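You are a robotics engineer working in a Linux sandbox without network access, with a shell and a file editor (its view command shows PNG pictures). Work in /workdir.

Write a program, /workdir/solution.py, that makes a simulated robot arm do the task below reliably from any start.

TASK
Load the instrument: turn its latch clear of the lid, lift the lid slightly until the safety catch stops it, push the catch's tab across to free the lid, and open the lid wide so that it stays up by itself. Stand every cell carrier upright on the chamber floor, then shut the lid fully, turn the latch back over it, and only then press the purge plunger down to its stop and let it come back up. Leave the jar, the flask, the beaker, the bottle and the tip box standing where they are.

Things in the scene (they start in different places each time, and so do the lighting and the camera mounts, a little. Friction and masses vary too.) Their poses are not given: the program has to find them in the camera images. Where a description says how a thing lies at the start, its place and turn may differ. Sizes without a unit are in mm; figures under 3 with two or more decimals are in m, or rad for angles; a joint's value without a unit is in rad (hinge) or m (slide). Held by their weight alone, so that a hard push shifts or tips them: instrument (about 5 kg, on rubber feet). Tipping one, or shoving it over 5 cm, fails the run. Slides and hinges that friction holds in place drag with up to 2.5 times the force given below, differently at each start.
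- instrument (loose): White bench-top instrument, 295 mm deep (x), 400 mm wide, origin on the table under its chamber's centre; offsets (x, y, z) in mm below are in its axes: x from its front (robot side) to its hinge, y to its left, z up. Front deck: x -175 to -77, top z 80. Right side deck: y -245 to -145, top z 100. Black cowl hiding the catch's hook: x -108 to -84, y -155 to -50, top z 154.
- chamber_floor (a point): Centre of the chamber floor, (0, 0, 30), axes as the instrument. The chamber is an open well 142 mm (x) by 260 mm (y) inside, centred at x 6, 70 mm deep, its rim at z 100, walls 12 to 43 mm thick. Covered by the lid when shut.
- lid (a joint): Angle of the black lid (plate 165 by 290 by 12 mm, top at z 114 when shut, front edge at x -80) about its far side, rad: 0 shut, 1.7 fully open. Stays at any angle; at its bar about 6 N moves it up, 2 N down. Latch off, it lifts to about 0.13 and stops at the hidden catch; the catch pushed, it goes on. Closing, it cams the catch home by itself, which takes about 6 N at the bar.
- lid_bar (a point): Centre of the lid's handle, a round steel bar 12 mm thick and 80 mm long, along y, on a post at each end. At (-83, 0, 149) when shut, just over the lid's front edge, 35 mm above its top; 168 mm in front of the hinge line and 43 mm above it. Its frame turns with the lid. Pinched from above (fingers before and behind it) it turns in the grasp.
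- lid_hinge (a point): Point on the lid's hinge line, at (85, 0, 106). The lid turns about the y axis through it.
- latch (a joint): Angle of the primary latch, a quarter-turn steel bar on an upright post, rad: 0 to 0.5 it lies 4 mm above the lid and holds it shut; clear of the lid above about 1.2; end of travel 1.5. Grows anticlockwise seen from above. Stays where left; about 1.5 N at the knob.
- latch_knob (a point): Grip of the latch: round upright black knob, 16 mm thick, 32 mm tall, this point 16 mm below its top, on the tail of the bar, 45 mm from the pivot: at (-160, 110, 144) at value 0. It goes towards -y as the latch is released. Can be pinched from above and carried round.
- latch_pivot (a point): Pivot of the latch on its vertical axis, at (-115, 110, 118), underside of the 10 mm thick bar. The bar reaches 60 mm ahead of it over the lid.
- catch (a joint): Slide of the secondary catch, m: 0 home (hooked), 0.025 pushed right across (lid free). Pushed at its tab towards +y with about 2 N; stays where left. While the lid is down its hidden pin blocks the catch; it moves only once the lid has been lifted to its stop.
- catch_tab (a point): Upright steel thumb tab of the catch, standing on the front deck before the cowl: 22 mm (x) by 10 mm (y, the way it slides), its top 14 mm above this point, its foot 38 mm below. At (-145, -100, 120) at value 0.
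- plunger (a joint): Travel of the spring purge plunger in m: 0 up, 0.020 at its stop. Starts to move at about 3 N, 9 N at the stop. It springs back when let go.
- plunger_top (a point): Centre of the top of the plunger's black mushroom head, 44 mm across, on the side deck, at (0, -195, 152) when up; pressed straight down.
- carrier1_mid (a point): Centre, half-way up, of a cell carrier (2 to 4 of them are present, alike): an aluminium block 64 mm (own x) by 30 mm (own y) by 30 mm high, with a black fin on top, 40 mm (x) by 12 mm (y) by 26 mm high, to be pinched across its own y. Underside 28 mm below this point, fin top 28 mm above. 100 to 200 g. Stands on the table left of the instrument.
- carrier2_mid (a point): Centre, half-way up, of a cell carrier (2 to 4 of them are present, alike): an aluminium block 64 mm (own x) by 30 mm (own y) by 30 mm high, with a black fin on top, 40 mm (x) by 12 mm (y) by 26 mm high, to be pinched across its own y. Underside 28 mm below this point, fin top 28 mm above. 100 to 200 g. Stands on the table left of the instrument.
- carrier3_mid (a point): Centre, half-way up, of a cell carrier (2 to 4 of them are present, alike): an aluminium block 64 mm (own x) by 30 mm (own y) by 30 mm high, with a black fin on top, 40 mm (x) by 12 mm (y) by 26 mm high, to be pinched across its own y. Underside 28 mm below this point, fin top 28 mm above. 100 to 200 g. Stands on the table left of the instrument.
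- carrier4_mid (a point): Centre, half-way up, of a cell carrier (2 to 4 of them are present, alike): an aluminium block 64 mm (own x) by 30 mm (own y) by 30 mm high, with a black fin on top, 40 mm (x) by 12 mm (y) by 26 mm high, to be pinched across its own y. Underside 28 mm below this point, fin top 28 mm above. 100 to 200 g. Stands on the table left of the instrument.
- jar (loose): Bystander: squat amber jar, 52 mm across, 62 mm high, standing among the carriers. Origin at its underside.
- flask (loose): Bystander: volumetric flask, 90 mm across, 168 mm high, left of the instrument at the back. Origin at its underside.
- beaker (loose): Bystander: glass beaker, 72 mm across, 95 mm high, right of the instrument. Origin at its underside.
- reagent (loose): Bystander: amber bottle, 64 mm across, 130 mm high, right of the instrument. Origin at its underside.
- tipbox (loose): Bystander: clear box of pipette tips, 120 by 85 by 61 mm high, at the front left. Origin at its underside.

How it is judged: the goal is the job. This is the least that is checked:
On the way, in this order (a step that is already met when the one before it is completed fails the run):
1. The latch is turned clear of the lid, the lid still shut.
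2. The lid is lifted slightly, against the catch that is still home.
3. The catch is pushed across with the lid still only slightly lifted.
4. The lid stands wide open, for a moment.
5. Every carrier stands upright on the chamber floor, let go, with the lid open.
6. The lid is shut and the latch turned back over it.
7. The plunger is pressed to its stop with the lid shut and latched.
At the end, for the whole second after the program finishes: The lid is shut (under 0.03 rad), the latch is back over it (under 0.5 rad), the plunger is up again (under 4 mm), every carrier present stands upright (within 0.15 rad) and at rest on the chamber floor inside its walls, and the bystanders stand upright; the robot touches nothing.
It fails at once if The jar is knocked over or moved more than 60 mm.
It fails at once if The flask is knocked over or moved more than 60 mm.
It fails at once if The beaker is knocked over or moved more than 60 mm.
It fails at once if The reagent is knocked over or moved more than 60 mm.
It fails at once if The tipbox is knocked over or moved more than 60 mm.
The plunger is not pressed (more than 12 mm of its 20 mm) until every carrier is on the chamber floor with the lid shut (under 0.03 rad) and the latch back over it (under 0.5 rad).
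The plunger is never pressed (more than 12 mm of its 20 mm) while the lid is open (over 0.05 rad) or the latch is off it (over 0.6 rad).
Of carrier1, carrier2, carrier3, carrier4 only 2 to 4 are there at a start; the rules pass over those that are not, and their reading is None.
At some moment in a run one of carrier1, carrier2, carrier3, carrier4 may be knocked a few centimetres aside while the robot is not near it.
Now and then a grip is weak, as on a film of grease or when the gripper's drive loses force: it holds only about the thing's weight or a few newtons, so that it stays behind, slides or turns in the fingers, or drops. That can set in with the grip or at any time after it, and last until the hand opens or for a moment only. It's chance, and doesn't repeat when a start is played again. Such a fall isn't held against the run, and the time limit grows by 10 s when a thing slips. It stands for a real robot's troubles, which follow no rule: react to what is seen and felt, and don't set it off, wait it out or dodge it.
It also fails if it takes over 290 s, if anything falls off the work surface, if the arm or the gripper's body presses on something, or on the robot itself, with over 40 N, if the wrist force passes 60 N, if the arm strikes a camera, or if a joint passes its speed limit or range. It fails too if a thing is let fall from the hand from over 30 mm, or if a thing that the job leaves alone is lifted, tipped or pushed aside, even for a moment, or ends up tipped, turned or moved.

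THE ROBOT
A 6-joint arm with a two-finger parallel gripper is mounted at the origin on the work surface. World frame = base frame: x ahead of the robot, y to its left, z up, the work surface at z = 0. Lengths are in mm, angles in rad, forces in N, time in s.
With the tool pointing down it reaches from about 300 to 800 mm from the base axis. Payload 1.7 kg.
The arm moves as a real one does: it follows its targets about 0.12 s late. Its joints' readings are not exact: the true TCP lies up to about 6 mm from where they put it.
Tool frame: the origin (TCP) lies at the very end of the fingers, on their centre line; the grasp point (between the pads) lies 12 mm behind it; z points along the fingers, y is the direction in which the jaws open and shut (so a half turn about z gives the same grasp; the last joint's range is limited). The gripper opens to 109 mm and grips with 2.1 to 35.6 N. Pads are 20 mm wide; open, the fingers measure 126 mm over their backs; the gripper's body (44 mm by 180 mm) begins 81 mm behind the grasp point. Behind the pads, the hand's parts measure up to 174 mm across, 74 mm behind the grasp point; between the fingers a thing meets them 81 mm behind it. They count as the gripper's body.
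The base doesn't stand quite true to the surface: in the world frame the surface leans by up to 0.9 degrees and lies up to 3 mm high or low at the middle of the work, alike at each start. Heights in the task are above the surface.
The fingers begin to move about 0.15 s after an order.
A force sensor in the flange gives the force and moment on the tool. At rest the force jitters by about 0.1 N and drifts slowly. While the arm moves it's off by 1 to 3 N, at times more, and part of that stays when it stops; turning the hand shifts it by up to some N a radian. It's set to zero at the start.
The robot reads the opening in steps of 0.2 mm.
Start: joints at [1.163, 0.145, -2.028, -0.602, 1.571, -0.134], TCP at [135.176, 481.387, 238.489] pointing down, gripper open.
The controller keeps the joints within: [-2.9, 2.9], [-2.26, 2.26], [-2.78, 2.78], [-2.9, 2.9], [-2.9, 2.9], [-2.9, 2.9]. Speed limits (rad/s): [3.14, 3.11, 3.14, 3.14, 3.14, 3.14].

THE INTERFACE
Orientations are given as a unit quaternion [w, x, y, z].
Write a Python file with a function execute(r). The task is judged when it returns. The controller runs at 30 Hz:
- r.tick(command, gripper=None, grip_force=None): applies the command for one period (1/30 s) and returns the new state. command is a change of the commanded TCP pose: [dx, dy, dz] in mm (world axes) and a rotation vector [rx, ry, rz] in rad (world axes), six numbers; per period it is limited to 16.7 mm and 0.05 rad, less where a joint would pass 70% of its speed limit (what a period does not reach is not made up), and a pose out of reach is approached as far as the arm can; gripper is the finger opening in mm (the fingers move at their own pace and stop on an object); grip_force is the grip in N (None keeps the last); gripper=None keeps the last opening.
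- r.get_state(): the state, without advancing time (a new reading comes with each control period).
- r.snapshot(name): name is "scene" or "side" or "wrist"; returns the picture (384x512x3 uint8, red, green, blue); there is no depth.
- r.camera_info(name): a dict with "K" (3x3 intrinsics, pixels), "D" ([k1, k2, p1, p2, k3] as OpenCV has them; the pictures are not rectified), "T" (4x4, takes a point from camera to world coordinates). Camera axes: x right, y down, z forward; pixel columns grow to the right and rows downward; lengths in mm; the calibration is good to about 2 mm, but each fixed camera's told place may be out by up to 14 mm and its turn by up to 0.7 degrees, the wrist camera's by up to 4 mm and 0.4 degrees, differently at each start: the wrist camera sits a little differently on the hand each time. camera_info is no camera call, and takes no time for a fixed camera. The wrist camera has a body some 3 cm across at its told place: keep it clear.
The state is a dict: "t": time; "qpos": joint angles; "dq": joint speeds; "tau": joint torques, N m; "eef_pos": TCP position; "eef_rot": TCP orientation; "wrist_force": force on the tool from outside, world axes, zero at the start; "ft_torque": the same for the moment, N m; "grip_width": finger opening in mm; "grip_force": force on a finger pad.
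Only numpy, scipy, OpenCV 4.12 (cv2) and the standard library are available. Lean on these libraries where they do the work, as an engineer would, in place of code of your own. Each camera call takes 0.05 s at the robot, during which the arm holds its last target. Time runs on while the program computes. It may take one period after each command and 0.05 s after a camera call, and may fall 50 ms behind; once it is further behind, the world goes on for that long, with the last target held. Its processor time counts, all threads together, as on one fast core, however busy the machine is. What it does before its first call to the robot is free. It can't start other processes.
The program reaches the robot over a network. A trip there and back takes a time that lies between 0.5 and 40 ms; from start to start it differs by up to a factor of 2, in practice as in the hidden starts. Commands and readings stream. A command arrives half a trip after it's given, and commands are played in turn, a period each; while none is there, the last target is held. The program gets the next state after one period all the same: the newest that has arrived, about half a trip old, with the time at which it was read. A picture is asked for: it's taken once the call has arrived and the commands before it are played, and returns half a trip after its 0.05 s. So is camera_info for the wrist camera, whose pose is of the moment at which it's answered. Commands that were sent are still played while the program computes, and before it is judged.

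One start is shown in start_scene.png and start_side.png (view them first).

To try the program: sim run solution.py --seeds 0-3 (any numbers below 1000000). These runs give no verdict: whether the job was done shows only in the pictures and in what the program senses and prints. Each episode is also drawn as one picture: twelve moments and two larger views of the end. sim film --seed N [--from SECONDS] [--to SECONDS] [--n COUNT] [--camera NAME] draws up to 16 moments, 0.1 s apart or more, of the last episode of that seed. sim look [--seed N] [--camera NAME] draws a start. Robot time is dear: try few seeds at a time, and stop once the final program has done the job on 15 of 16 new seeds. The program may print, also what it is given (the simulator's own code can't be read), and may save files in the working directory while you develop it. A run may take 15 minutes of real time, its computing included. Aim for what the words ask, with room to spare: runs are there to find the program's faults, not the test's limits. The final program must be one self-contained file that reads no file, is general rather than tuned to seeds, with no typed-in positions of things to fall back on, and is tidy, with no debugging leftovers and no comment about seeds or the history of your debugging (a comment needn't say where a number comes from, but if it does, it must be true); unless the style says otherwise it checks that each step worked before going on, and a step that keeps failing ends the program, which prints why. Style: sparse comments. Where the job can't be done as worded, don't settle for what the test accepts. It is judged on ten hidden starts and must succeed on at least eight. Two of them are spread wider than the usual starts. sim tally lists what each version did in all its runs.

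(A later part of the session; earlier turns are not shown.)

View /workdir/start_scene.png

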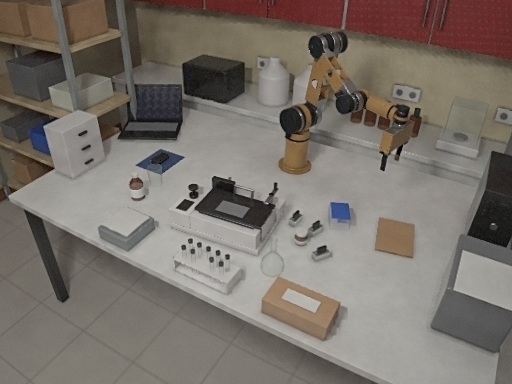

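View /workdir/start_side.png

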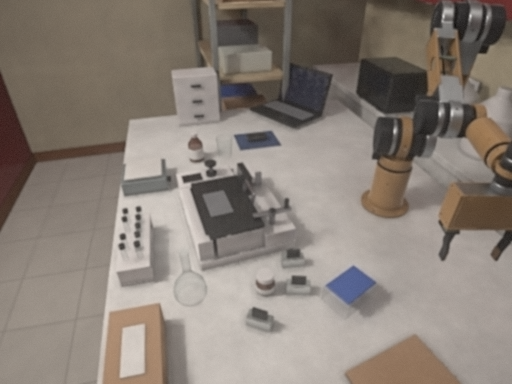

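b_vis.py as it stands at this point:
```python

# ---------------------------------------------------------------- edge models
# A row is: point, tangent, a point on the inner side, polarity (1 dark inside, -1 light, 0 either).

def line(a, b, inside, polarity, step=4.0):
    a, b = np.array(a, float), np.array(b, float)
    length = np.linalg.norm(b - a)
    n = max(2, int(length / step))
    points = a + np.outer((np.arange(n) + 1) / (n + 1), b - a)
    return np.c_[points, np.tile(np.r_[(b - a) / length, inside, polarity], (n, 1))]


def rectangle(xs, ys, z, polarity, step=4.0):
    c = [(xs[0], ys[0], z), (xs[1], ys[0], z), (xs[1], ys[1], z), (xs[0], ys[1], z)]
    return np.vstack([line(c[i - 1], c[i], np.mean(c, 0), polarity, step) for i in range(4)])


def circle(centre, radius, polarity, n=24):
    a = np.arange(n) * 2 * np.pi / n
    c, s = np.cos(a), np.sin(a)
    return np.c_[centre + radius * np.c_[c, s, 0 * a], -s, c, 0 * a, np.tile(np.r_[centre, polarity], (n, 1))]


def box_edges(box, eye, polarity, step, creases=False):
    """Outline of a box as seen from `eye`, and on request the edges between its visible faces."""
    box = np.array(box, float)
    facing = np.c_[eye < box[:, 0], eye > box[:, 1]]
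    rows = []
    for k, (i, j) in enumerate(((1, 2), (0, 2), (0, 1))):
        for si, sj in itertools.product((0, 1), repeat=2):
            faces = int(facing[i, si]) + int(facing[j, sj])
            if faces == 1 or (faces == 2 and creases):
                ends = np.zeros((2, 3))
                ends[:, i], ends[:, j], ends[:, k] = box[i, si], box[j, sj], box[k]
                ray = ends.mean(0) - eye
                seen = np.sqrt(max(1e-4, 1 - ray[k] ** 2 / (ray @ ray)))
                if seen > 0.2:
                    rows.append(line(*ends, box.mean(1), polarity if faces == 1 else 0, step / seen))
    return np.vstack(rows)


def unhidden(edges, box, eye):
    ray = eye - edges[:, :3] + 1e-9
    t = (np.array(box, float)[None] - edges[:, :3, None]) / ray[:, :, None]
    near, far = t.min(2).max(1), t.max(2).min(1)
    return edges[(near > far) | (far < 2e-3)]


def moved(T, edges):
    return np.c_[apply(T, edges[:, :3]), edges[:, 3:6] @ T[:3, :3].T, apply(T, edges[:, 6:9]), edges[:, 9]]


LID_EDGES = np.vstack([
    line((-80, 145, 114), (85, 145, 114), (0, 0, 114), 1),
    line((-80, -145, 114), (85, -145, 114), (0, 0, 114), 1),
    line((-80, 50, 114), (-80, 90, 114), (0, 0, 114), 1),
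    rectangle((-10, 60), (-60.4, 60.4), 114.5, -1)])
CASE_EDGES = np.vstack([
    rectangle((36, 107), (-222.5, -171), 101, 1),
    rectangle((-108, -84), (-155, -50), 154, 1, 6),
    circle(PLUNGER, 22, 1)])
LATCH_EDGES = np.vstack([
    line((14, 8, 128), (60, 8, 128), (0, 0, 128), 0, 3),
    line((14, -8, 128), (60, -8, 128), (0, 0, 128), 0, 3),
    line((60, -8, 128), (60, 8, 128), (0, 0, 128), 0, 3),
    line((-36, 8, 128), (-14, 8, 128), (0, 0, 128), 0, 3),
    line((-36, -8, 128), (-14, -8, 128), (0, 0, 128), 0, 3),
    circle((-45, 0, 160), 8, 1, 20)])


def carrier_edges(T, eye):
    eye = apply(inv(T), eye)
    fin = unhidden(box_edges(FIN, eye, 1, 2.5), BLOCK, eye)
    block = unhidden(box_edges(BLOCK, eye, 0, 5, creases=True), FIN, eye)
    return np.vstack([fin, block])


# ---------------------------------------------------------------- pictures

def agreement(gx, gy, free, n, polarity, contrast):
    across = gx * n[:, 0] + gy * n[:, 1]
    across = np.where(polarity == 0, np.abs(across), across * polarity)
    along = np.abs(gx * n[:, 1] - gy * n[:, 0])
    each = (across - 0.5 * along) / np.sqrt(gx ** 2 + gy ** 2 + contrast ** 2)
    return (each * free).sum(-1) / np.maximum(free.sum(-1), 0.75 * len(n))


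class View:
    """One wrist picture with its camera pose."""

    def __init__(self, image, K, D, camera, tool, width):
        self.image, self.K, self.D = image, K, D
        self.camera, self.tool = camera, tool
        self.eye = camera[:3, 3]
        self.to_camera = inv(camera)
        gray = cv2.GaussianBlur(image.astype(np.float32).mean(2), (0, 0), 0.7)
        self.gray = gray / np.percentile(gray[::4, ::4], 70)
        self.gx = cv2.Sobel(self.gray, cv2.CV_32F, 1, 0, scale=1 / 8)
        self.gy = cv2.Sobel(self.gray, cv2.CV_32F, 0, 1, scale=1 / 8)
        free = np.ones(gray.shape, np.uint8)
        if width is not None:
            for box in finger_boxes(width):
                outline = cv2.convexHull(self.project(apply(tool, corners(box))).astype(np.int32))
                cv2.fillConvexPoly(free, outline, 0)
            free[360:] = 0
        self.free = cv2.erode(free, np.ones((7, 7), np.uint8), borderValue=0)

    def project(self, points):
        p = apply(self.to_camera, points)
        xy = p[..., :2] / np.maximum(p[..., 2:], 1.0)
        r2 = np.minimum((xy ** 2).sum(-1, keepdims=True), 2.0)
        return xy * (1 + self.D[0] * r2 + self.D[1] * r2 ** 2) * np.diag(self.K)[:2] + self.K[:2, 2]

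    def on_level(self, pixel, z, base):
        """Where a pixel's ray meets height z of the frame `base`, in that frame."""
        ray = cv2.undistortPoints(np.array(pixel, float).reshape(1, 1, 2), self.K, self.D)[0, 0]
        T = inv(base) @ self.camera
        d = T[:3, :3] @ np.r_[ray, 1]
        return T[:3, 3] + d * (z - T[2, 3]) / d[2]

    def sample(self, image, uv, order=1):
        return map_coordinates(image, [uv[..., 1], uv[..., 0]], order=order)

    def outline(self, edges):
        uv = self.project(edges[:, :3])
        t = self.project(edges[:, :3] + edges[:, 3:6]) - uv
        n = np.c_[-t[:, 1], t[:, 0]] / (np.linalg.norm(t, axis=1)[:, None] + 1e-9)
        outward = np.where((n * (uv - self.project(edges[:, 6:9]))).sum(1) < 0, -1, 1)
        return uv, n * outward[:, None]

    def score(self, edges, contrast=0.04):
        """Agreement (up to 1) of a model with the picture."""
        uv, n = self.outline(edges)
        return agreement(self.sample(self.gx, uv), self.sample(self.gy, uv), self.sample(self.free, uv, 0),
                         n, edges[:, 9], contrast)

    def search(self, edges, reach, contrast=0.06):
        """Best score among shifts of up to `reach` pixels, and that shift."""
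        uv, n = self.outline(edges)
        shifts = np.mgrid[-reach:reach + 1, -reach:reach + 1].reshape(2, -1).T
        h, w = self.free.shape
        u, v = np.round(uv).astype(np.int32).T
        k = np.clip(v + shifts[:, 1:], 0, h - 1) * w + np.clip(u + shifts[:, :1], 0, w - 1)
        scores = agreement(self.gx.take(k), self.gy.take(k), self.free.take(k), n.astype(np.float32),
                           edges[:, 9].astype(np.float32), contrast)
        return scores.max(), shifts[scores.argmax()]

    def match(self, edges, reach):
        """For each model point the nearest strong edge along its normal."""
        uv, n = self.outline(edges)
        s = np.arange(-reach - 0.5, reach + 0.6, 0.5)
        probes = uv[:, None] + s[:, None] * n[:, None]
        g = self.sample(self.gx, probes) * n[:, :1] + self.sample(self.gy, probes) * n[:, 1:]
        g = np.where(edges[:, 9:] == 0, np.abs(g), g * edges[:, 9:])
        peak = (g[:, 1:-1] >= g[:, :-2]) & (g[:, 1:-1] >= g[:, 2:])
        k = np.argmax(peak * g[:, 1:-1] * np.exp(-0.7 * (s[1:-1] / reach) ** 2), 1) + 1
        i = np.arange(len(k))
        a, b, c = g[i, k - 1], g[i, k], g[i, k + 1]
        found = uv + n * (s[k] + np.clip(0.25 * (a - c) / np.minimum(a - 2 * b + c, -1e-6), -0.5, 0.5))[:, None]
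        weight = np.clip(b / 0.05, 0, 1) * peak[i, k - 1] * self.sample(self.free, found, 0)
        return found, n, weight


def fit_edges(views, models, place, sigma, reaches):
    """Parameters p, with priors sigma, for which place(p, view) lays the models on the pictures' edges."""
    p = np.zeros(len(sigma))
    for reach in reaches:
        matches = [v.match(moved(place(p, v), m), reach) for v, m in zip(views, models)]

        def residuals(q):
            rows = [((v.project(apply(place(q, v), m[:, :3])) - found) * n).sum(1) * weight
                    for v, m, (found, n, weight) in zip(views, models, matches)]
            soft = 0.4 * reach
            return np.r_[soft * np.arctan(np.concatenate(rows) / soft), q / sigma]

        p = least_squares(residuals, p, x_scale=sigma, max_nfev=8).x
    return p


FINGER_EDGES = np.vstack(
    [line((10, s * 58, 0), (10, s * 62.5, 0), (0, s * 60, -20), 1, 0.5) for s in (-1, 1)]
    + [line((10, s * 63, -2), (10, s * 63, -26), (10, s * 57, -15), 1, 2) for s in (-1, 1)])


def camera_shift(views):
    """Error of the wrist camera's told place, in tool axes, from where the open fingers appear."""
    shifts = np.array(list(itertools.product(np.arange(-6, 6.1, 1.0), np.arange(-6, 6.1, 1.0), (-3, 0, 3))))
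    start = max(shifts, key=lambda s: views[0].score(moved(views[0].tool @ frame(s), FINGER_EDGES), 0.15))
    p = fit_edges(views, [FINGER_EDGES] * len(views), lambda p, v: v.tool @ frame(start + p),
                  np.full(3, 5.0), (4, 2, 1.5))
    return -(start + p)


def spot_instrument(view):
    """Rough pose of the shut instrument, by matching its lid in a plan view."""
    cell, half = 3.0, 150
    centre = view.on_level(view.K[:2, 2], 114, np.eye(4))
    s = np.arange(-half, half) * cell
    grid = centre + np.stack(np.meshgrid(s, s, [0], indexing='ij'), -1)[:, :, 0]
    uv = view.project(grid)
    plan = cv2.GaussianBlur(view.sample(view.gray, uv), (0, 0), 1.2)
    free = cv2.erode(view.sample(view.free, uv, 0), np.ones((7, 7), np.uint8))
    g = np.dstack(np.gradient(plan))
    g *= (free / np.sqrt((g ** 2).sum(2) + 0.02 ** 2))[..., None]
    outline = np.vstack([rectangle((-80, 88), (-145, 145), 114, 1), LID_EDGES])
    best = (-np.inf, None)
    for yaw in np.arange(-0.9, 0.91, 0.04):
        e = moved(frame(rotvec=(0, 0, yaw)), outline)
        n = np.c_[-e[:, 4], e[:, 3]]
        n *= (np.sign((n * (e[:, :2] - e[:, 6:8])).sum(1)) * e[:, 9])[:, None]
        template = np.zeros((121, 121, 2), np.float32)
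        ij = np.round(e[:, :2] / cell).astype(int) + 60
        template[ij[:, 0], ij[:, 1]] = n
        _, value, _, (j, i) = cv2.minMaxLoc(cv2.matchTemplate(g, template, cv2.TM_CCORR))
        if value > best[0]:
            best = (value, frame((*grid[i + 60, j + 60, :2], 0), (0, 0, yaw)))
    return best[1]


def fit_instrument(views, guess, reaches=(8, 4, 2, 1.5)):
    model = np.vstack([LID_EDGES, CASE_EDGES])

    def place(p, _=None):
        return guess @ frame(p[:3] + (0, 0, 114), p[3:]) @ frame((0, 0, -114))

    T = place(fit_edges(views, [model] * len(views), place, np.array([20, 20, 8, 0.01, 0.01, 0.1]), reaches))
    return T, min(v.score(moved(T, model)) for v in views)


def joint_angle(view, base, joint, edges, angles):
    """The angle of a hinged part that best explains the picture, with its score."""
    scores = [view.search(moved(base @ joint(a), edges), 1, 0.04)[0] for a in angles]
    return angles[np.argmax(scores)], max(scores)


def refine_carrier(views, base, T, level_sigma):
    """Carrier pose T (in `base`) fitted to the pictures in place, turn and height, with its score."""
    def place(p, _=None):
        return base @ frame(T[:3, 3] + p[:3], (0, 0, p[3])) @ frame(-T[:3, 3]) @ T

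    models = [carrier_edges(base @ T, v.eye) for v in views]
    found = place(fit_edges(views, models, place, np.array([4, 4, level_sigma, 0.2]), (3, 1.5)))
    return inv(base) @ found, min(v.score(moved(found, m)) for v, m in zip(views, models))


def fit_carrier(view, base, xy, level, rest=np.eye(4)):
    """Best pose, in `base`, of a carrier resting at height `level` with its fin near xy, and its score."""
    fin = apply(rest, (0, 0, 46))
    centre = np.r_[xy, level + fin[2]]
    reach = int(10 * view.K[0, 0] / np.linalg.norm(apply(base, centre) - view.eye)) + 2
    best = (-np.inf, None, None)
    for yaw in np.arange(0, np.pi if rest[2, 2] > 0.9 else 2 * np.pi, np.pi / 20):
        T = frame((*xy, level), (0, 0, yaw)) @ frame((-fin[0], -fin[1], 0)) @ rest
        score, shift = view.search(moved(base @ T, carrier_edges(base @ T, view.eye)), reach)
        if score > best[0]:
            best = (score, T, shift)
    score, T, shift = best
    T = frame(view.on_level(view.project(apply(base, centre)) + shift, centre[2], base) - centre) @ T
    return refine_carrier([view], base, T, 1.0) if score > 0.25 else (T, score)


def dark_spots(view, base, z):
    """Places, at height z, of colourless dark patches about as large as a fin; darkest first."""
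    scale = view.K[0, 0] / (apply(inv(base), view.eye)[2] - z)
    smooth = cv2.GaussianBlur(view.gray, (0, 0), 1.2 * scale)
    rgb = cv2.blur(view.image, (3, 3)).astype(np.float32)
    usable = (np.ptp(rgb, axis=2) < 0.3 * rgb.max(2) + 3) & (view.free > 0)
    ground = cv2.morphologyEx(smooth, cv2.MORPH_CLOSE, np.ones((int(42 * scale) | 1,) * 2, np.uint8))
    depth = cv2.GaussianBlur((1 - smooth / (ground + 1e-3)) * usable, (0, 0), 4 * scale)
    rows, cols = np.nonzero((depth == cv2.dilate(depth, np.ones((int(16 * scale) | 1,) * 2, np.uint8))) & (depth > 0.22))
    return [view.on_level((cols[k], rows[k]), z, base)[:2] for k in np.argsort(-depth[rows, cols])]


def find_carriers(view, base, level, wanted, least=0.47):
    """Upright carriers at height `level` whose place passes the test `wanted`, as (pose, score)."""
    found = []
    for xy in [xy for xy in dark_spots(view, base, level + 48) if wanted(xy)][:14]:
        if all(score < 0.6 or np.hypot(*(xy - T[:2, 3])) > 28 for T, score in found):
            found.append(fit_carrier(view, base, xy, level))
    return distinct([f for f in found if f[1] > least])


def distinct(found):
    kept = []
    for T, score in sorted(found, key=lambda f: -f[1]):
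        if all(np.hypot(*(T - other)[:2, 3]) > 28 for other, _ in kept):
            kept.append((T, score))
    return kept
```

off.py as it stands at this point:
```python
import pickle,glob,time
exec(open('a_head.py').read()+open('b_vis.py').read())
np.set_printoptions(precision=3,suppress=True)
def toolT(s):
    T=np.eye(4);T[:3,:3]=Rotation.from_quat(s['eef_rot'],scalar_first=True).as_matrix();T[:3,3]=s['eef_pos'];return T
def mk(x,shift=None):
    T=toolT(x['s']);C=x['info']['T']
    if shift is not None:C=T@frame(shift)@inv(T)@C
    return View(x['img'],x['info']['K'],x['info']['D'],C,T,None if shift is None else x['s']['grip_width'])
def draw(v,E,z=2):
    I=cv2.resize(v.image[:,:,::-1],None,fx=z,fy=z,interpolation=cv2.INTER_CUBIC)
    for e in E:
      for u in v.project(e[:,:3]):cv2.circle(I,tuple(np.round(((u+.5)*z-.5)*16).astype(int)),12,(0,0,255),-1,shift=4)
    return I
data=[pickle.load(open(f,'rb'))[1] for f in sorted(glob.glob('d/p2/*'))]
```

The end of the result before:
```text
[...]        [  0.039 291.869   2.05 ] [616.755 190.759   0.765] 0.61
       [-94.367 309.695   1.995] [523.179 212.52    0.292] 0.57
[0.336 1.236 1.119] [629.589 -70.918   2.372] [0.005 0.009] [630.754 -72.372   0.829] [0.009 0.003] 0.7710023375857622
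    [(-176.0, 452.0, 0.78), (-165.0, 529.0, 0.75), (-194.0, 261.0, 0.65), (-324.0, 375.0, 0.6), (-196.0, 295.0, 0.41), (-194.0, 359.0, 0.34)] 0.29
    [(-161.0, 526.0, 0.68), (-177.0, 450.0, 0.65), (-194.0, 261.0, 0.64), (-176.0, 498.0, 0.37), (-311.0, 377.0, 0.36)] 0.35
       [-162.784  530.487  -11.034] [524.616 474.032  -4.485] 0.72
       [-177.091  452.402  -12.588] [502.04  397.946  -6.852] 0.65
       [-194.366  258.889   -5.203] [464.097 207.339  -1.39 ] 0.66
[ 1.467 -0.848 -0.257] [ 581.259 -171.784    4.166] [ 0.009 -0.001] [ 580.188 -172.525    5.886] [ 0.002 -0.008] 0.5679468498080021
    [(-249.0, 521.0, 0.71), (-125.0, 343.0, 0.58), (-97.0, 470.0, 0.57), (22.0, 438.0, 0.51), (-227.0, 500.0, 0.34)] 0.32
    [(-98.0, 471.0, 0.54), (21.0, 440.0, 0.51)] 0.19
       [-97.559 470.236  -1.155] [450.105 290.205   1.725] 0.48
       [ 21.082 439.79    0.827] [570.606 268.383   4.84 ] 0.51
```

```bash
cd /workdir; python3 - <<'E'
s=open('b_vis.py').read()
s=s.replace("place(p, view) lays the models on the pictures' edges","place(p, i) lays model i on the edges of view i")
s=s.replace("matches = [v.match(moved(place(p, v), m), reach) for v, m in zip(views, models)]","matches = [v.match(moved(place(p, i), models[i]), reach) for i, v in enumerate(views)]")
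s=s.replace("""apply(place(q, v), m[:, :3])) - found) * n).sum(1) * weight
                    for v, m, (found, n, weight) in zip(views, models, matches)]""","""apply(place(q, i), m[:, :3])) - found) * n).sum(1) * weight
                    for i, (v, m, (found, n, weight)) in enumerate(zip(views, models, matches))]""")
s=s.replace("lambda p, v: v.tool @","lambda p, i: views[i].tool @")
a=s.index("def fit_instrument");b=s.index("def refine_carrier")
s=s[:a]+'''def fit_instrument(view, guess, reaches, lid=0.0, lid_sigma=1e-4):
    """Pose of the instrument, angle of its nearly shut lid, and their score."""
    def place(p, with_lid):
        T = guess @ frame(p[:3] + (0, 0, 114), p[3:6]) @ frame((0, 0, -114))
        return T @ lid_frame(lid + p[6]) if with_lid else T

    p = fit_edges([view] * 2, [CASE_EDGES, LID_EDGES], place,
                  np.array([20, 20, 8, 0.003, 0.003, 0.1, lid_sigma]), reaches)
    model = np.vstack([moved(place(p, 0), CASE_EDGES), moved(place(p, 1), LID_EDGES)])
    return place(p, 0), lid + p[6], view.score(model)


def latch_angle(view, base):
    return max((view.search(moved(base @ latch_frame(a), LATCH_EDGES), 2, 0.04)[0], a)
               for a in np.arange(-0.1, 1.6, 0.02))[::-1]


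def lid_angle(view, base):
    def score(angle):
        T = base @ lid_frame(angle)
        return view.search(moved(T, lid_edges(apply(inv(T), view.eye))), 2, 0.04)[0]

    return max((score(a), a) for a in np.arange(0, 1.72, 0.015))[::-1]


def find_flask(view, base, wanted):
    """Place of the flask, from the round outline of its bulb, or None."""
    best = (0.4, None)
    scale = view.K[0, 0] / (view.eye[2] - 45)
    for uv in itertools.product(range(30, 500, 50), range(30, 240, 50)):
        centre = view.on_level(uv, 45, base)
        if wanted(centre[:2]):
            score, shift = view.search(moved(base, circle(centre, 45, 0, 48)), 26, 0.02 * scale)
            if score > best[0]:
                best = (score, view.on_level(np.add(uv, shift), 45, base)[:2])
    return best[1]


'''+s[b:]
s=s.replace("def carrier_edges(",'''def lid_edges(eye):
    rows = [box_edges(LID, eye, 1, 6)]
    rows[0] = rows[0][rows[0][:, 0] < 75]
    if eye[2] > 160:
        rows.append(LABEL_EDGES)
    across = np.cross(BAR - eye, (0, 1, 0))
    for side in (-6, 6):
        middle = BAR + side * across / np.linalg.norm(across)
        rows.append(unhidden(line(middle - (0, 38, 0), middle + (0, 38, 0), BAR, 0), LID, eye))
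    return np.vstack(rows)


def carrier_edges(''')
s=s.replace("LID_EDGES = np.vstack([","LABEL_EDGES = rectangle((-10, 60), (-60.4, 60.4), 114.5, -1)\nLID_EDGES = np.vstack([").replace("    rectangle((-10, 60), (-60.4, 60.4), 114.5, -1)])","    LABEL_EDGES])")
a=s.index("def refine_carrier");b=s.index("def fit_carrier")
s=s[:a]+'''def refine_carrier(view, base, T):
    def place(p, _=None):
        return base @ frame(T[:3, 3] + p[:3], (0, 0, p[3])) @ frame(-T[:3, 3]) @ T

    model = carrier_edges(base @ T, view.eye)
    found = place(fit_edges([view], [model], place, np.array([4, 4, 1.5, 0.2]), (3, 1.5)))
    return inv(base) @ found, view.score(moved(found, model))


'''+s[b:]
s=s.replace("refine_carrier([view], base, T, 1.0)","refine_carrier(view, base, T)")
open('b_vis.py','w').write(s)
h=open('a_head.py').read()
h=h.replace("BLOCK = ","LID = ((-80, 85), (-145, 145), (102, 114))\nBLOCK = ")
open('a_head.py','w').write(h)
E
cat > c_arm.py <<'E'

# ---------------------------------------------------------------- the arm

RATE = 30
JOINT_LIMITS = np.array([2.8, 2.16, 2.66, 2.8, 2.8, 2.8])


def joints(T):
    """Joint angles for a tool pose, or None where it is out of comfortable reach."""
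    upper, fore = 360.83, 290.85
    x, y, z = T[:3, 3] - 224.41 * T[:3, 2]
    if np.hypot(x, y) < 150:
        return None
    q1 = np.arctan2(y, x) - np.arcsin(66.82 / np.hypot(x, y))
    R = frame(rotvec=(0, 0, -q1))[:3, :3] @ T[:3, :3]
    phi, q5 = np.arctan2(-R[2, 2], R[0, 2]), np.arcsin(R[1, 2])
    out = x * np.cos(q1) + y * np.sin(q1) - 203.75 * np.sin(phi)
    up = z - 270.63 - 203.75 * np.cos(phi)
    bend = (out ** 2 + up ** 2 - upper ** 2 - fore ** 2) / (2 * upper * fore)
    if not -1 < bend < 0.92:
        return None
    q3 = -np.arccos(bend)
    q2 = np.arctan2(out, up) + np.arctan2(fore * np.sin(q3), upper + fore * bend)
    x_axis = (frame(rotvec=(0, phi, 0)) @ frame(rotvec=(0, 0, q5)))[:3, :3].T @ R[:, 0]
    q = np.array([q1, q2, q3, phi - q2 + q3, q5 + np.pi / 2, np.arctan2(-x_axis[1], x_axis[2])])
    return q if (np.abs(q) < JOINT_LIMITS).all() else None


def turn_between(A, B):
    return Rotation.from_matrix(B[:3, :3] @ A[:3, :3].T).as_rotvec()


def straight(A, B):
    turn = turn_between(A, B)

    def path(u):
        T = frame(rotvec=u * turn) @ A
        T[:3, 3] = A[:3, 3] + u * (B[:3, 3] - A[:3, 3])
        return T

    return path


def raised(T, dz):
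    return frame((0, 0, dz)) @ T


class Arm:
    def __init__(self, r):
        self.r = r
        self.state = r.get_state()
        self.target = self.pose
        self.opening = self.width
        self.shift = None
        self.rests = []
        self.bias = np.zeros(3)
        self.zero = np.zeros(3)
        self.tare()

    @property
    def pose(self):
        turn = Rotation.from_quat(self.state['eef_rot'], scalar_first=True)
        return frame(self.state['eef_pos'], turn.as_rotvec())

    @property
    def width(self):
        return self.state['grip_width']

    @property
    def force(self):
        return self.state['wrist_force'] - self.pose[:3, :3] @ self.bias - self.zero

    def step(self, T, gripper=None, grip_force=None):
        command = np.r_[T[:3, 3] - self.target[:3, 3], turn_between(self.target, T)]
        self.state = self.r.tick(command, gripper, grip_force)
        self.target = T

    def wait(self, ticks):
        for _ in range(ticks):
            self.step(self.target)

    def settle(self):
        self.wait(6)
        for _ in range(20):
            if np.abs(self.state['dq']).max() < 0.012:
                break
            self.wait(1)

    def tare(self):
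        """Zero the force in free space, and learn the part of its error that turns with the hand."""
        readings = []
        for _ in range(3):
            self.wait(1)
            readings.append(self.state['wrist_force'])
        R, f = self.pose[:3, :3], np.mean(readings, 0)
        self.rests.append((R, f))
        A = np.vstack([Ri - R for Ri, _ in self.rests] + [0.15 * np.eye(3)])
        b = np.concatenate([fi - f for _, fi in self.rests] + [np.zeros(3)])
        self.bias = np.linalg.lstsq(A, b, rcond=None)[0]
        self.zero = f - R @ self.bias

    def set_opening(self, opening, wait=True):
        self.opening = opening
        self.step(self.target, opening, 25)
        for _ in range(50 if wait else 0):
            if abs(self.width - opening) < 1.5:
                break
            self.wait(1)

    def yielding(self, across=None):
        """A small step away from any force (across the direction of travel) above a dead band."""
        f = self.force
        if across is not None:
            f = f - (f @ across) * across
        size = np.linalg.norm(f)
        return f * min(0.4, 0.012 * max(0.0, size - 3)) / (size + 1e-9)

    def pinch(self, force):
        """Close the fingers, letting the hand centre on what they meet; returns the width."""
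        self.opening = 0
        self.step(self.target, 0, force)
        widths = []
        while len(widths) < 60 and (len(widths) < 14 or np.ptp(widths[-6:]) > 0.3):
            self.step(frame(self.yielding()) @ self.target)
            widths.append(self.width)
        return self.width

    def move(self, goal, speed=330.0, holding=None):
        """Smooth straight move. With `holding`, stops and returns False if the fingers close below it."""
        path = straight(self.target, goal)
        qs = [joints(path(u)) for u in np.linspace(0, 1, 9)]
        if any(q is None for q in qs[1:]):
            raise Failure('a pose is out of reach')
        distance = np.linalg.norm(goal[:3, 3] - self.target[:3, 3])
        seconds = 1.5 * max(distance / speed, np.linalg.norm(turn_between(self.target, goal)) / 1.3,
                            8 * np.abs(np.diff([q for q in qs if q is not None], axis=0)).max() / 1.7)
        n = int(max(seconds, np.sqrt(distance / 250)) * RATE) + 2
        for u in np.arange(1, n + 1) / n:
            self.step(path(u * u * (3 - 2 * u)))
            if np.linalg.norm(self.force) > 25:
                self.back_off()
                raise Failure('the hand ran into something')
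        return holding is None or self.width > holding

    def back_off(self):
        """Draw the target back to where the arm is."""
        path = straight(self.target, self.pose)
        for u in (0.34, 0.67, 1):
            self.step(path(u))

    def feel(self, path, speed, limit, holding=None):
        """Follow a path in contact. Returns 'done', 'stopped' (by a force of `limit`) or 'lost' (the grip)."""
        points = np.array([path(u)[:3, 3] for u in np.linspace(0, 1, 9)])
        length = np.linalg.norm(np.diff(points, axis=0), axis=1).sum() + 1e-6
        offset = self.target[:3, 3] - points[0]
        self.drag = []
        s, v, tail = 0.0, 0.0, 5
        while tail:
            v = min(speed, v + 6, np.sqrt(300 * (length - s)) + 3)
            s = min(length, s + v / RATE)
            tail -= s >= length
            T = path(s / length)
            tangent = T[:3, 3] - path(s / length - 1e-3)[:3, 3]
            tangent /= np.linalg.norm(tangent) + 1e-12
            offset += self.yielding(tangent)
            self.step(frame(offset) @ T)
            self.drag.append(-self.force @ tangent)
            if holding is not None and self.width < holding:
                self.back_off()
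                return 'lost'
            if min(self.drag[-2:]) > limit or np.linalg.norm(self.force) > limit + 15:
                self.contact = self.pose
                self.back_off()
                return 'stopped'
        return 'done'

    def feel_to(self, goal, speed, limit, holding=None):
        return self.feel(straight(self.target, goal), speed, limit, holding)

    def look(self):
        self.settle()
        self.tare()
        image = self.r.snapshot('wrist')
        info = self.r.camera_info('wrist')
        self.wait(1)
        tool, camera = self.pose, np.array(info['T'])
        if self.shift is not None:
            camera = frame(tool[:3, :3] @ self.shift) @ camera
        self.mount = inv(tool) @ camera
        return View(image, np.array(info['K']), np.array(info['D']), camera, tool,
                    None if self.shift is None else self.width)


# ---------------------------------------------------------------- clearance

def surface(box, step=12):
    axes = [np.linspace(a, b, int((b - a) / step) + 2) for a, b in box]
    points = np.array(list(itertools.product(*axes)))
    return points[np.isclose(points[:, :, None], np.array(box, float)).any((1, 2))]


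def gap(points, obstacles):
    """Least distance from the points to boxes given as (pose, bounds); negative inside."""
    least = np.inf
    for T, box in obstacles:
        box = np.array(box, float)
        d = np.abs((points - T[:3, 3]) @ T[:3, :3] - box.mean(1)) - (box[:, 1] - box[:, 0]) / 2
        least = min(least, (np.linalg.norm(np.maximum(d, 0), axis=1) + np.minimum(d.max(1), 0)).min())
    return least


BODY_POINTS = surface(BODY, 15)
CAMERA_POINTS = surface(((-17, 17),) * 3, 17)
CARRIER_POINTS = np.vstack([surface(BLOCK, 9), surface(FIN, 14)])
CASING = [((-175, -77), (-245, 155), (0, 80)), ((-77, 120), (-245, -130), (0, 100)),
          ((-77, 120), (130, 157), (0, 100)), ((-77, -65), (-130, 130), (0, 100)),
          ((77, 120), (-130, 130), (0, 100)), ((-108, -84), (-155, -50), (80, 154)),
          ((-156, -108), (-105, -70), (80, 134)), ((-22, 22), (-217, -173), (100, 152))]
LID_PARTS = [LID, ((-89, -70), (-46, 46), (114, 155))]
LATCH_PARTS = [((-55, 60), (-8, 8), (118, 128)), ((-11, 11), (-11, 11), (80, 134)), ((-53, -37), (-8, 8), (128, 160))]
FLASK_PARTS = [((-45, 45), (-45, 45), (0, 90)), ((-18, 18), (-18, 18), (90, 170))]
E
cat > d_task.py <<'E'

# ---------------------------------------------------------------- the job

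TRIES = 4
LID_OPEN = 1.64


class Job:
    """Poses here are in the instrument's frame, `base`, until they are handed to the arm."""

    def __init__(self, r):
        self.arm = Arm(r)
        self.base = np.eye(4)
        self.lid = self.latch = 0.0
        self.flask = None
        self.loaded = []

    @property
    def here(self):
        return inv(self.base) @ self.arm.target

    def reachable(self, T):
        return joints(self.base @ T) is not None

    def obstacles(self):
        boxes = [(np.eye(4), b) for b in CASING]
        boxes += [(lid_frame(self.lid), b) for b in LID_PARTS] + [(latch_frame(self.latch), b) for b in LATCH_PARTS]
        if self.flask is not None:
            boxes += [(frame((*self.flask, 0)), b) for b in FLASK_PARTS]
        return boxes

    def hand_points(self, width, held=None):
        parts = [BODY_POINTS, apply(self.arm.mount, CAMERA_POINTS)] + [surface(b, 14) for b in finger_boxes(width)]
        return np.vstack(parts + ([] if held is None else [apply(held, CARRIER_POINTS)]))

    def travel(self, goal, held=None, speed=330.0):
        """Go to a pose, straight if that is clear, else over the top."""
        points, obstacles = self.hand_points(max(self.arm.width, self.arm.opening), held), self.obstacles()
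        start = self.here
        margin = min([14] + [gap(apply(T, points), obstacles) - 2 for T in (start, goal)])

        def clear(A, B):
            path = straight(A, B)
            n = int(np.linalg.norm(A[:3, 3] - B[:3, 3]) / 20 + 5 * np.linalg.norm(turn_between(A, B))) + 1
            return all(self.reachable(T) and gap(apply(T, points), obstacles) > margin
                       for T in map(path, np.arange(1, n + 1) / n))

        routes = [[goal]] + [[raised(start, max(0, z - start[2, 3])), raised(goal, max(0, z - goal[2, 3])), goal]
                             for z in (max(start[2, 3], goal[2, 3]), 190, 240, 310, 350)]
        for route in routes:
            legs = [(A, B) for A, B in zip([start] + route, route) if not np.allclose(A, B)]
            if all(clear(A, B) for A, B in legs):
                for _, T in legs:
                    self.arm.move(self.base @ T, speed)
                return
        raise Failure('no clear way to the next pose')

    def viewpoint(self, eye, heading=0.0):
        """A hand pose that puts the camera at `eye` (higher if need be), as near to vertical as it can."""
        points, obstacles = self.hand_points(max(self.arm.width, self.arm.opening)), self.obstacles()
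        for lift, pitch in itertools.product((0, 40, 80, 130, 190), (0.3, 0.15, 0.0, 0.45)):
            T = hand((0, 0, 0), heading, pitch)
            T[:3, 3] = np.add(eye, (0, 0, lift)) - T[:3, :3] @ self.arm.mount[:3, 3]
            if self.reachable(T) and gap(apply(T, points), obstacles) > 18:
                return T
        raise Failure('no viewpoint within reach')

    def look_from(self, eye, heading=0.0):
        self.travel(self.viewpoint(eye, heading))
        return self.arm.look()

    def approach(self, grasp, opening, back=45):
        """Bring the open fingers, along their own axis, to a grasp; False if they land on something."""
        self.arm.set_opening(opening, wait=False)
        self.travel(grasp @ frame((0, 0, -back)))
        self.arm.set_opening(opening)
        self.arm.settle()
        self.arm.tare()
        return self.arm.feel_to(self.base @ grasp, 55, 8) == 'done'

    def let_go(self, opening, back=45):
        self.arm.set_opening(opening)
        self.arm.move(self.arm.target @ frame((0, 0, -back)), 150)

    # ---- finding the instrument

    def locate(self):
        arm = self.arm
        views = [arm.look()]
        arm.move(raised(arm.target, 120))
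        arm.move(hand((480, 330, 400), 0, 0.3))
        views.append(arm.look())
        arm.shift = camera_shift(views)
        for xy in ((520, -60), (520, 60), (520, -200), (600, -60)):
            arm.move(hand((*xy, 420), 0, 0.3))
            view = arm.look()
            guess = spot_instrument(view)
            base, _, score = fit_instrument(view, guess, (8, 4, 2))
            if score > 0.55:
                self.base = frame(base[:3, 3], (0, 0, yaw_of(base)))
                view = self.look_at_lid()
                self.base, _, score = fit_instrument(view, self.base, (6, 3, 1.5))
                if score > 0.6:
                    return
        raise Failure('the instrument was not found')

    def look_at_lid(self):
        self.arm.set_opening(109, wait=False)
        return self.look_from((-35, -35, 500))

    def see_lid(self):
        view = self.look_at_lid()
        self.lid, score = lid_angle(view, self.base)
        if self.lid < 0.25:
            base, lid, score = fit_instrument(view, self.base, (5, 3, 1.5), self.lid, 0.05)
            if score > 0.6:
                self.base, self.lid = base, lid
        return self.lid

    def see_latch(self):
        self.arm.set_opening(109, wait=False)
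        self.latch, score = latch_angle(self.look_from((-140, 105, 420)), self.base)
        return self.latch

    # ---- latch, lid, catch and plunger

    def turn_latch(self, goal):
        def grasp(angle):
            return latch_frame(angle) @ hand((-45, 0, 139))

        for attempt in range(TRIES + 1):
            start = self.see_latch()
            if abs(start - goal) < 0.13:
                return
            if attempt == TRIES:
                break
            if self.approach(grasp(start), 38, 40) and abs(self.arm.pinch(20) - 16) < 4:
                self.arm.feel(lambda u: self.base @ grasp(start + u * (goal - start)), 40, 12, holding=8)
                self.latch = yaw_of(self.here)
            self.let_go(34, 40)
        raise Failure(f'the latch stays at {self.latch:.2f} rad')

    def bar_grasp(self, angle):
        """Fingers before and behind the bar, leaning so that the front one is partly under it."""
        centre = apply(lid_frame(angle), BAR)
        return hand(centre, np.pi / 2, 0, self.lean * (0.1 * angle - 0.45)) @ frame((0, 0, 15))

    def bar_angle(self):
        x, _, z = apply(inv(self.base) @ self.arm.pose, (0, 0, -15)) - HINGE
        return np.arctan2(z, -x) - np.arctan2(BAR[2] - HINGE[2], HINGE[0] - BAR[0])

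    def take_bar(self):
        for self.lean in (1.0, 0.7, 0.4, 1.4, 1.8, 0.0):
            grasps = [self.bar_grasp(a) for a in (0, 0.8, 1.3, 1.7)]
            if all(self.reachable(T) and self.reachable(T @ frame((0, 0, -45))) for T in grasps):
                break
        return self.approach(self.bar_grasp(self.lid), 36) and abs(self.arm.pinch(35) - 12) < 4

    def swing_lid(self, goal, speed, limit):
        start = self.lid
        result = self.arm.feel(lambda u: self.base @ self.bar_grasp(start + u * (goal - start)), speed, limit, holding=7)
        self.lid = goal if result == 'done' else self.bar_angle()
        return result

    def lift_to_catch(self):
        for _ in range(TRIES):
            if self.take_bar():
                drag = 13
                if self.lid < 0.05 and self.swing_lid(0.08, 20, 21) == 'done':
                    drag = max(self.arm.drag[-10:])
                self.swing_lid(0.19, 9, drag + 5)
            self.let_go(34)
            if self.see_lid() > 0.11:
                return
        raise Failure(f'the lid does not come up to its catch ({self.lid:.2f} rad)')

    def push_catch(self, travel):
        """Push the tab on from `travel`; returns how far it then is."""
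        def grasp(y):
            return hand(TAB + (0, y, -3))

        if self.approach(grasp(travel), 46, 45) and abs(self.arm.pinch(20) - 10) < 4:
            self.arm.feel_to(self.base @ grasp(29), 16, 10, holding=5)
            self.arm.settle()
            travel = (inv(self.base) @ self.arm.pose)[1, 3] - TAB[1]
        self.let_go(30)
        return travel

    def free_lid(self):
        travel = 0.0
        for _ in range(TRIES):
            self.lift_to_catch()
            travel = self.push_catch(np.clip(travel, 0, 25))
            if travel > 22:
                return
        raise Failure(f'the catch does not go across ({travel:.0f} mm)')

    def open_lid(self):
        for _ in range(TRIES):
            if self.take_bar() and (self.lid > 0.3 or self.swing_lid(0.3, 25, 21) == 'done'):
                self.swing_lid(LID_OPEN, 70, 24)
            self.let_go(34)
            if self.see_lid() > LID_OPEN - 0.1:
                return
        raise Failure(f'the lid does not open wide ({self.lid:.2f} rad)')

    def shut_lid(self):
        for _ in range(TRIES):
            if self.take_bar() and (self.lid < 0.25 or self.swing_lid(0.22, 70, 20) == 'done'):
                self.swing_lid(-0.04, 16, 24)
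            self.let_go(34)
            if self.see_lid() < 0.015:
                return
        raise Failure(f'the lid does not shut ({self.lid:.2f} rad)')

    def press_plunger(self):
        arm = self.arm
        for _ in range(TRIES):
            arm.set_opening(0, wait=False)
            self.travel(hand(PLUNGER + (0, 0, 15)))
            arm.set_opening(0)
            arm.settle()
            arm.tare()
            result = arm.feel_to(self.base @ hand(PLUNGER - (0, 0, 28)), 14, 19)
            depth = PLUNGER[2] - (inv(self.base) @ arm.contact)[2, 3]
            arm.wait(10)
            arm.move(self.base @ hand(PLUNGER + (0, 0, 10)), 50)
            arm.move(raised(arm.target, 70))
            if result == 'stopped' and depth > 16:
                return
        raise Failure('the plunger does not go down to its stop')

    # ---- carriers

    def on_table(self, xy):
        return xy[1] > 170 and 250 < np.hypot(*apply(self.base, (*xy, 0))[:2]) < 850

    def survey_table(self):
        """Carriers standing left of the instrument, from two overlapping views."""
        self.arm.set_opening(109, wait=False)
        found = []
        for eye in ((580, 290, 580), (400, 390, 560)):
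            view = self.look_from(apply(inv(self.base), eye), -yaw_of(self.base))
            found += find_carriers(view, self.base, 0, self.on_table)
            if self.flask is None:
                self.flask = find_flask(view, self.base, lambda xy: xy[0] > 0 and 170 < xy[1] < 600)
        return [T for T, _ in distinct(found)]

    def survey_chamber(self):
        self.arm.set_opening(109, wait=False)
        view = self.look_from((-30, 0, 400))
        found = find_carriers(view, self.base, FLOOR, lambda xy: -62 < xy[0] < 74 and abs(xy[1]) < 127)
        self.loaded = [T for T, _ in found]

    def look_closely(self, T):
        self.arm.set_opening(60, wait=False)
        heading = (yaw_of(T) + np.pi / 2) % np.pi - np.pi / 2
        view = self.look_from(T[:3, 3] + (0, 0, 320), heading)
        found = find_carriers(view, self.base, T[2, 3], lambda xy: np.hypot(*(xy - T[:2, 3])) < 75)
        return min((C for C, _ in found), key=lambda C: np.hypot(*(C - T)[:2, 3]), default=None)

    def plan_grasp(self, carrier):
        """The grasp on the fin, in the carrier's frame, that leaves the hand most room."""
        points, obstacles = self.hand_points(32), self.obstacles()
        options = []
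        for flip, pitch, along in itertools.product((0, np.pi), (0.2, 0.1, 0.0, 0.35), (0, -7, 7)):
            grasp = hand((along, 0, 35), flip, pitch)
            poses = [raised(carrier @ grasp, dz) for dz in (0, 50, 110)]
            if all(map(self.reachable, poses)):
                room = min(gap(apply(T, points), obstacles) for T in poses)
                options.append((min(room, 18) - 25 * abs(pitch - 0.2) - 0.4 * abs(along)
                                - abs(yaw_of(poses[0])), room, grasp))
        if not options or max(room for _, room, _ in options) < 2:
            raise Failure('there is no room to grasp a carrier')
        return max((o for o in options if o[1] >= 2), key=lambda o: o[0])[2]

    def pick(self, carrier):
        """Returns the carrier's pose in the hand, or None."""
        arm = self.arm
        grasp = self.plan_grasp(carrier)
        arm.set_opening(25, wait=False)
        self.travel(raised(carrier @ grasp, 45))
        arm.set_opening(25)
        arm.settle()
        arm.tare()
        # The fingertips straddle the fin and find the height on the block's shoulders.
        result = arm.feel_to(self.base @ raised(carrier @ grasp, 6), 50, 6)
        if result == 'done' and arm.feel_to(self.base @ raised(carrier @ grasp, -20), 18, 4) == 'stopped':
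            arm.move(raised(arm.target, 3.5))
            if abs(arm.pinch(35) - 12) < 3 and arm.feel_to(raised(arm.target, 25), 50, 12, holding=6) == 'done':
                return inv(grasp)
        arm.set_opening(28)
        arm.move(raised(arm.target, 60), 150)
        return None

    def free_place(self, held):
        """Hand pose for standing the held carrier in the chamber, filling it from the far side."""
        points = self.hand_points(28, held)
        obstacles = self.obstacles() + [(T, b) for T in self.loaded for b in (BLOCK, FIN)]
        best = (-np.inf, None)
        for y, x in itertools.product(range(-92, 100, 6), (-12, -22, 5)):
            T = frame((x, y, FLOOR)) @ inv(held)
            if abs(yaw_of(T)) > np.pi / 2:
                T = frame((x, y, FLOOR), (0, 0, np.pi)) @ inv(held)
            if self.reachable(T):
                room = gap(apply(T, points), obstacles)
                if room > 15:
                    return T
                best = max(best, (room, T), key=lambda b: b[0])
        if best[0] < 3:
            raise Failure('there is no room left in the chamber')
        return best[1]

    def stow(self, held):
        arm = self.arm
        place = self.free_place(held)
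        above = raised(place, 92)
        door = frame((0, 200 - above[1, 3], 0)) @ above
        self.travel(raised(self.here, max(0, above[2, 3] - self.here[2, 3])), held, 250)
        for T in (door, above):
            if arm.width < 6:
                return
            self.travel(T, held, 250)
        arm.settle()
        if arm.width < 6:
            return
        arm.tare()
        if arm.feel_to(self.base @ raised(place, 12), 70, 7, holding=6) == 'done':
            arm.feel_to(self.base @ raised(place, -12), 18, 4.5, holding=6)
        arm.set_opening(28)
        arm.move(self.base @ above, 200)

    def load(self, waiting):
        total = len(waiting)
        for _ in range(total + 6):
            if not waiting:
                waiting = self.survey_table()
                if not waiting:
                    break
            waiting.sort(key=lambda T: np.hypot(T[0, 3], T[1, 3] - 200))
            carrier = self.look_closely(waiting.pop(0))
            held = None if carrier is None else self.pick(carrier)
            if held is not None:
                self.stow(held)
                self.survey_chamber()
        else:
            raise Failure('the carriers could not all be loaded')
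        if len(self.loaded) < total:
            raise Failure(f'only {len(self.loaded)} of {total} carriers stand in the chamber')

    def run(self):
        self.locate()
        self.turn_latch(1.46)
        self.free_lid()
        self.open_lid()
        self.load(self.survey_table())
        self.shut_lid()
        self.turn_latch(0.06)
        self.press_plunger()


def execute(r):
    try:
        Job(r).run()
        print('Done.')
    except Failure as failure:
        print('Stopped:', failure)
E
cat > e_dev.py <<'E'

# ---- dev wrapper
import pickle, time, traceback
np.set_printoptions(precision=2, suppress=True, linewidth=200)
LOG=[];VIEWS=[];EV=[];J=[None]
def _short(x):
    if isinstance(x,np.ndarray) and x.shape==(4,4): return f'T{x[:3,3].round(1)}y{yaw_of(x):.2f}'
    if isinstance(x,(list,tuple)): return '['+','.join(_short(i) for i in x)+']'
    if isinstance(x,float): return f'{x:.3f}'
    if isinstance(x,View): return 'view'
    return str(x) if not callable(x) else 'fn'
def _now(): return LOG[-1][0] if LOG else 0
def _wrap(ns,name,extra=None):
    f=getattr(ns,name) if ns else globals()[name]
    def g(*a,**k):
        t=_now();v=f(*a,**k)
        EV.append(f'{t:6.1f}-{_now():6.1f} {name} -> {_short(v)} {extra(*a) if extra else ""}');return v
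    setattr(ns,name,g) if ns else globals().__setitem__(name,g)
for n in 'camera_shift fit_instrument latch_angle lid_angle find_flask find_carriers'.split():_wrap(None,n,lambda *a:f'v{len(VIEWS)-1}')
for n in 'push_catch pick stow free_place turn_latch open_lid shut_lid press_plunger'.split():_wrap(Job,n)
_wrap(Job,'swing_lid',lambda s,*a:f'lid {s.lid:.3f}')
_wrap(Arm,'pinch',lambda s,*a:f'F{s.force}')
_wrap(Arm,'feel',lambda s,*a:f'drag med {np.median(s.drag):.1f} max {max(s.drag):.1f} F{s.force} w{s.width:.1f} at {(inv(J[0].base)@s.pose)[:3,3].round(1)}')
_step=Arm.step
def step(self,T,*a):
    _step(self,T,*a);s=self.state
    LOG.append((s['t'],T[:3,3].copy(),s['eef_pos'],self.force,s['grip_width'],s['grip_force'],s['qpos'],s['ft_torque']))
Arm.step=step
_look=Arm.look
def look(self):
    v=_look(self);VIEWS.append(dict(t=_now(),args=(v.image,v.K,v.D,v.camera,v.tool,None if self.shift is None else self.width),base=J[0].base.copy(),lid=J[0].lid));return v
Arm.look=look
_init=Job.__init__
def init(self,r): J[0]=self;_init(self,r)
Job.__init__=init
_exec=execute
def execute(r):
    key=int(r.snapshot('scene').astype(np.int64).sum())%100000
    try:_exec(r)
    except Exception: print(traceback.format_exc())
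    name=f'd/runs/{int(time.time())%1000000}_{key}'
    print(name,'t',round(_now(),1))
    open(name+'.txt','w').write('\n'.join(EV)+'\n')
    pickle.dump((LOG,VIEWS),open(name+'.pk','wb'))
E
cat > build.sh <<'E'
cat a_head.py b_vis.py c_arm.py d_task.py > solution.py; cat solution.py e_dev.py > dev.py
E
mkdir -p d/runs; sh build.sh
sed -i "s/open('a_head.py').read()+open('b_vis.py').read()/open('solution.py').read()/" off.py
cat > t4.py <<'E'
exec(open('off.py').read())
l,_=pickle.load(open('d/p1/0.pk','rb'))
print(max(np.abs(joints(toolT(s))-s['qpos']).max() for _,s in l))
for s in data:
    sh=camera_shift([mk(x) for x in s[2:4]]);W=[mk(x,sh) for x in s[3:7]]
    T,_,sc=fit_instrument(W[2],spot_instrument(W[2]),(8,4,2));t=time.time()
    f=find_flask(W[0],T,lambda xy: xy[0] > 0 and 170 < xy[1] < 600);t1=time.time()
    print(sc,f,None if f is None else W[0].project(apply(T,(*f,45))),t1-t,lid_angle(W[2],T),time.time()-t1,fit_instrument(W[3],T,(5,3,1.5),0,.05)[1:])
E
python3 t4.py
```

```text
1.3322676295501878e-15
0.9018773796820598 [165.411 227.038] [362.  28.] 0.06316781044006348 (np.float64(0.0), np.float64(0.8849564285965653)) 0.08246898651123047 (np.float64(-0.010750459051943759), np.float64(0.926543704963006))
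0.9172073604755562 [ 63.553 326.266] [374.  59.] 0.031139612197875977 (np.float64(0.0), np.float64(0.8297066243489584)) 0.08063077926635742 (np.float64(-0.0033943336416407655), np.float64(0.7916488967016106))
0.9201342415610504 [160.847 295.32 ] [368.  45.] 0.04746699333190918 (np.float64(0.0), np.float64(0.8605613050789669)) 0.08071327209472656 (np.float64(-0.010400691165770094), np.float64(0.9223615303348879))
0.9156383111060941 [103.443 292.599] [319.  54.] 0.03411507606506348 (np.float64(0.015), np.float64(0.8850005577350485)) 0.0821373462677002 (np.float64(-0.010562012344414744), np.float64(0.8885744699894736))
0.9267222916536968 [143.357 333.668] [360.  25.] 0.026831865310668945 (np.float64(0.0), np.float64(0.8735093946580763)) 0.07816052436828613 (np.float64(0.0013846877464921995), np.float64(0.7979936260069281))
0.8599782492725531 [ 72.24 292.37] [371.  43.] 0.027034997940063477 (np.float64(0.0), np.float64(0.8029193220467403)) 0.07643485069274902 (np.float64(0.0002083913803277138), np.float64(0.7839910565337984))
0.9102005549315981 [174.769 356.616] [383.  45.] 0.05149722099304199 (np.float64(0.0), np.float64(0.8917395915460149)) 0.07819414138793945 (np.float64(-0.002738156958776827), np.float64(0.5886470909806236))
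```

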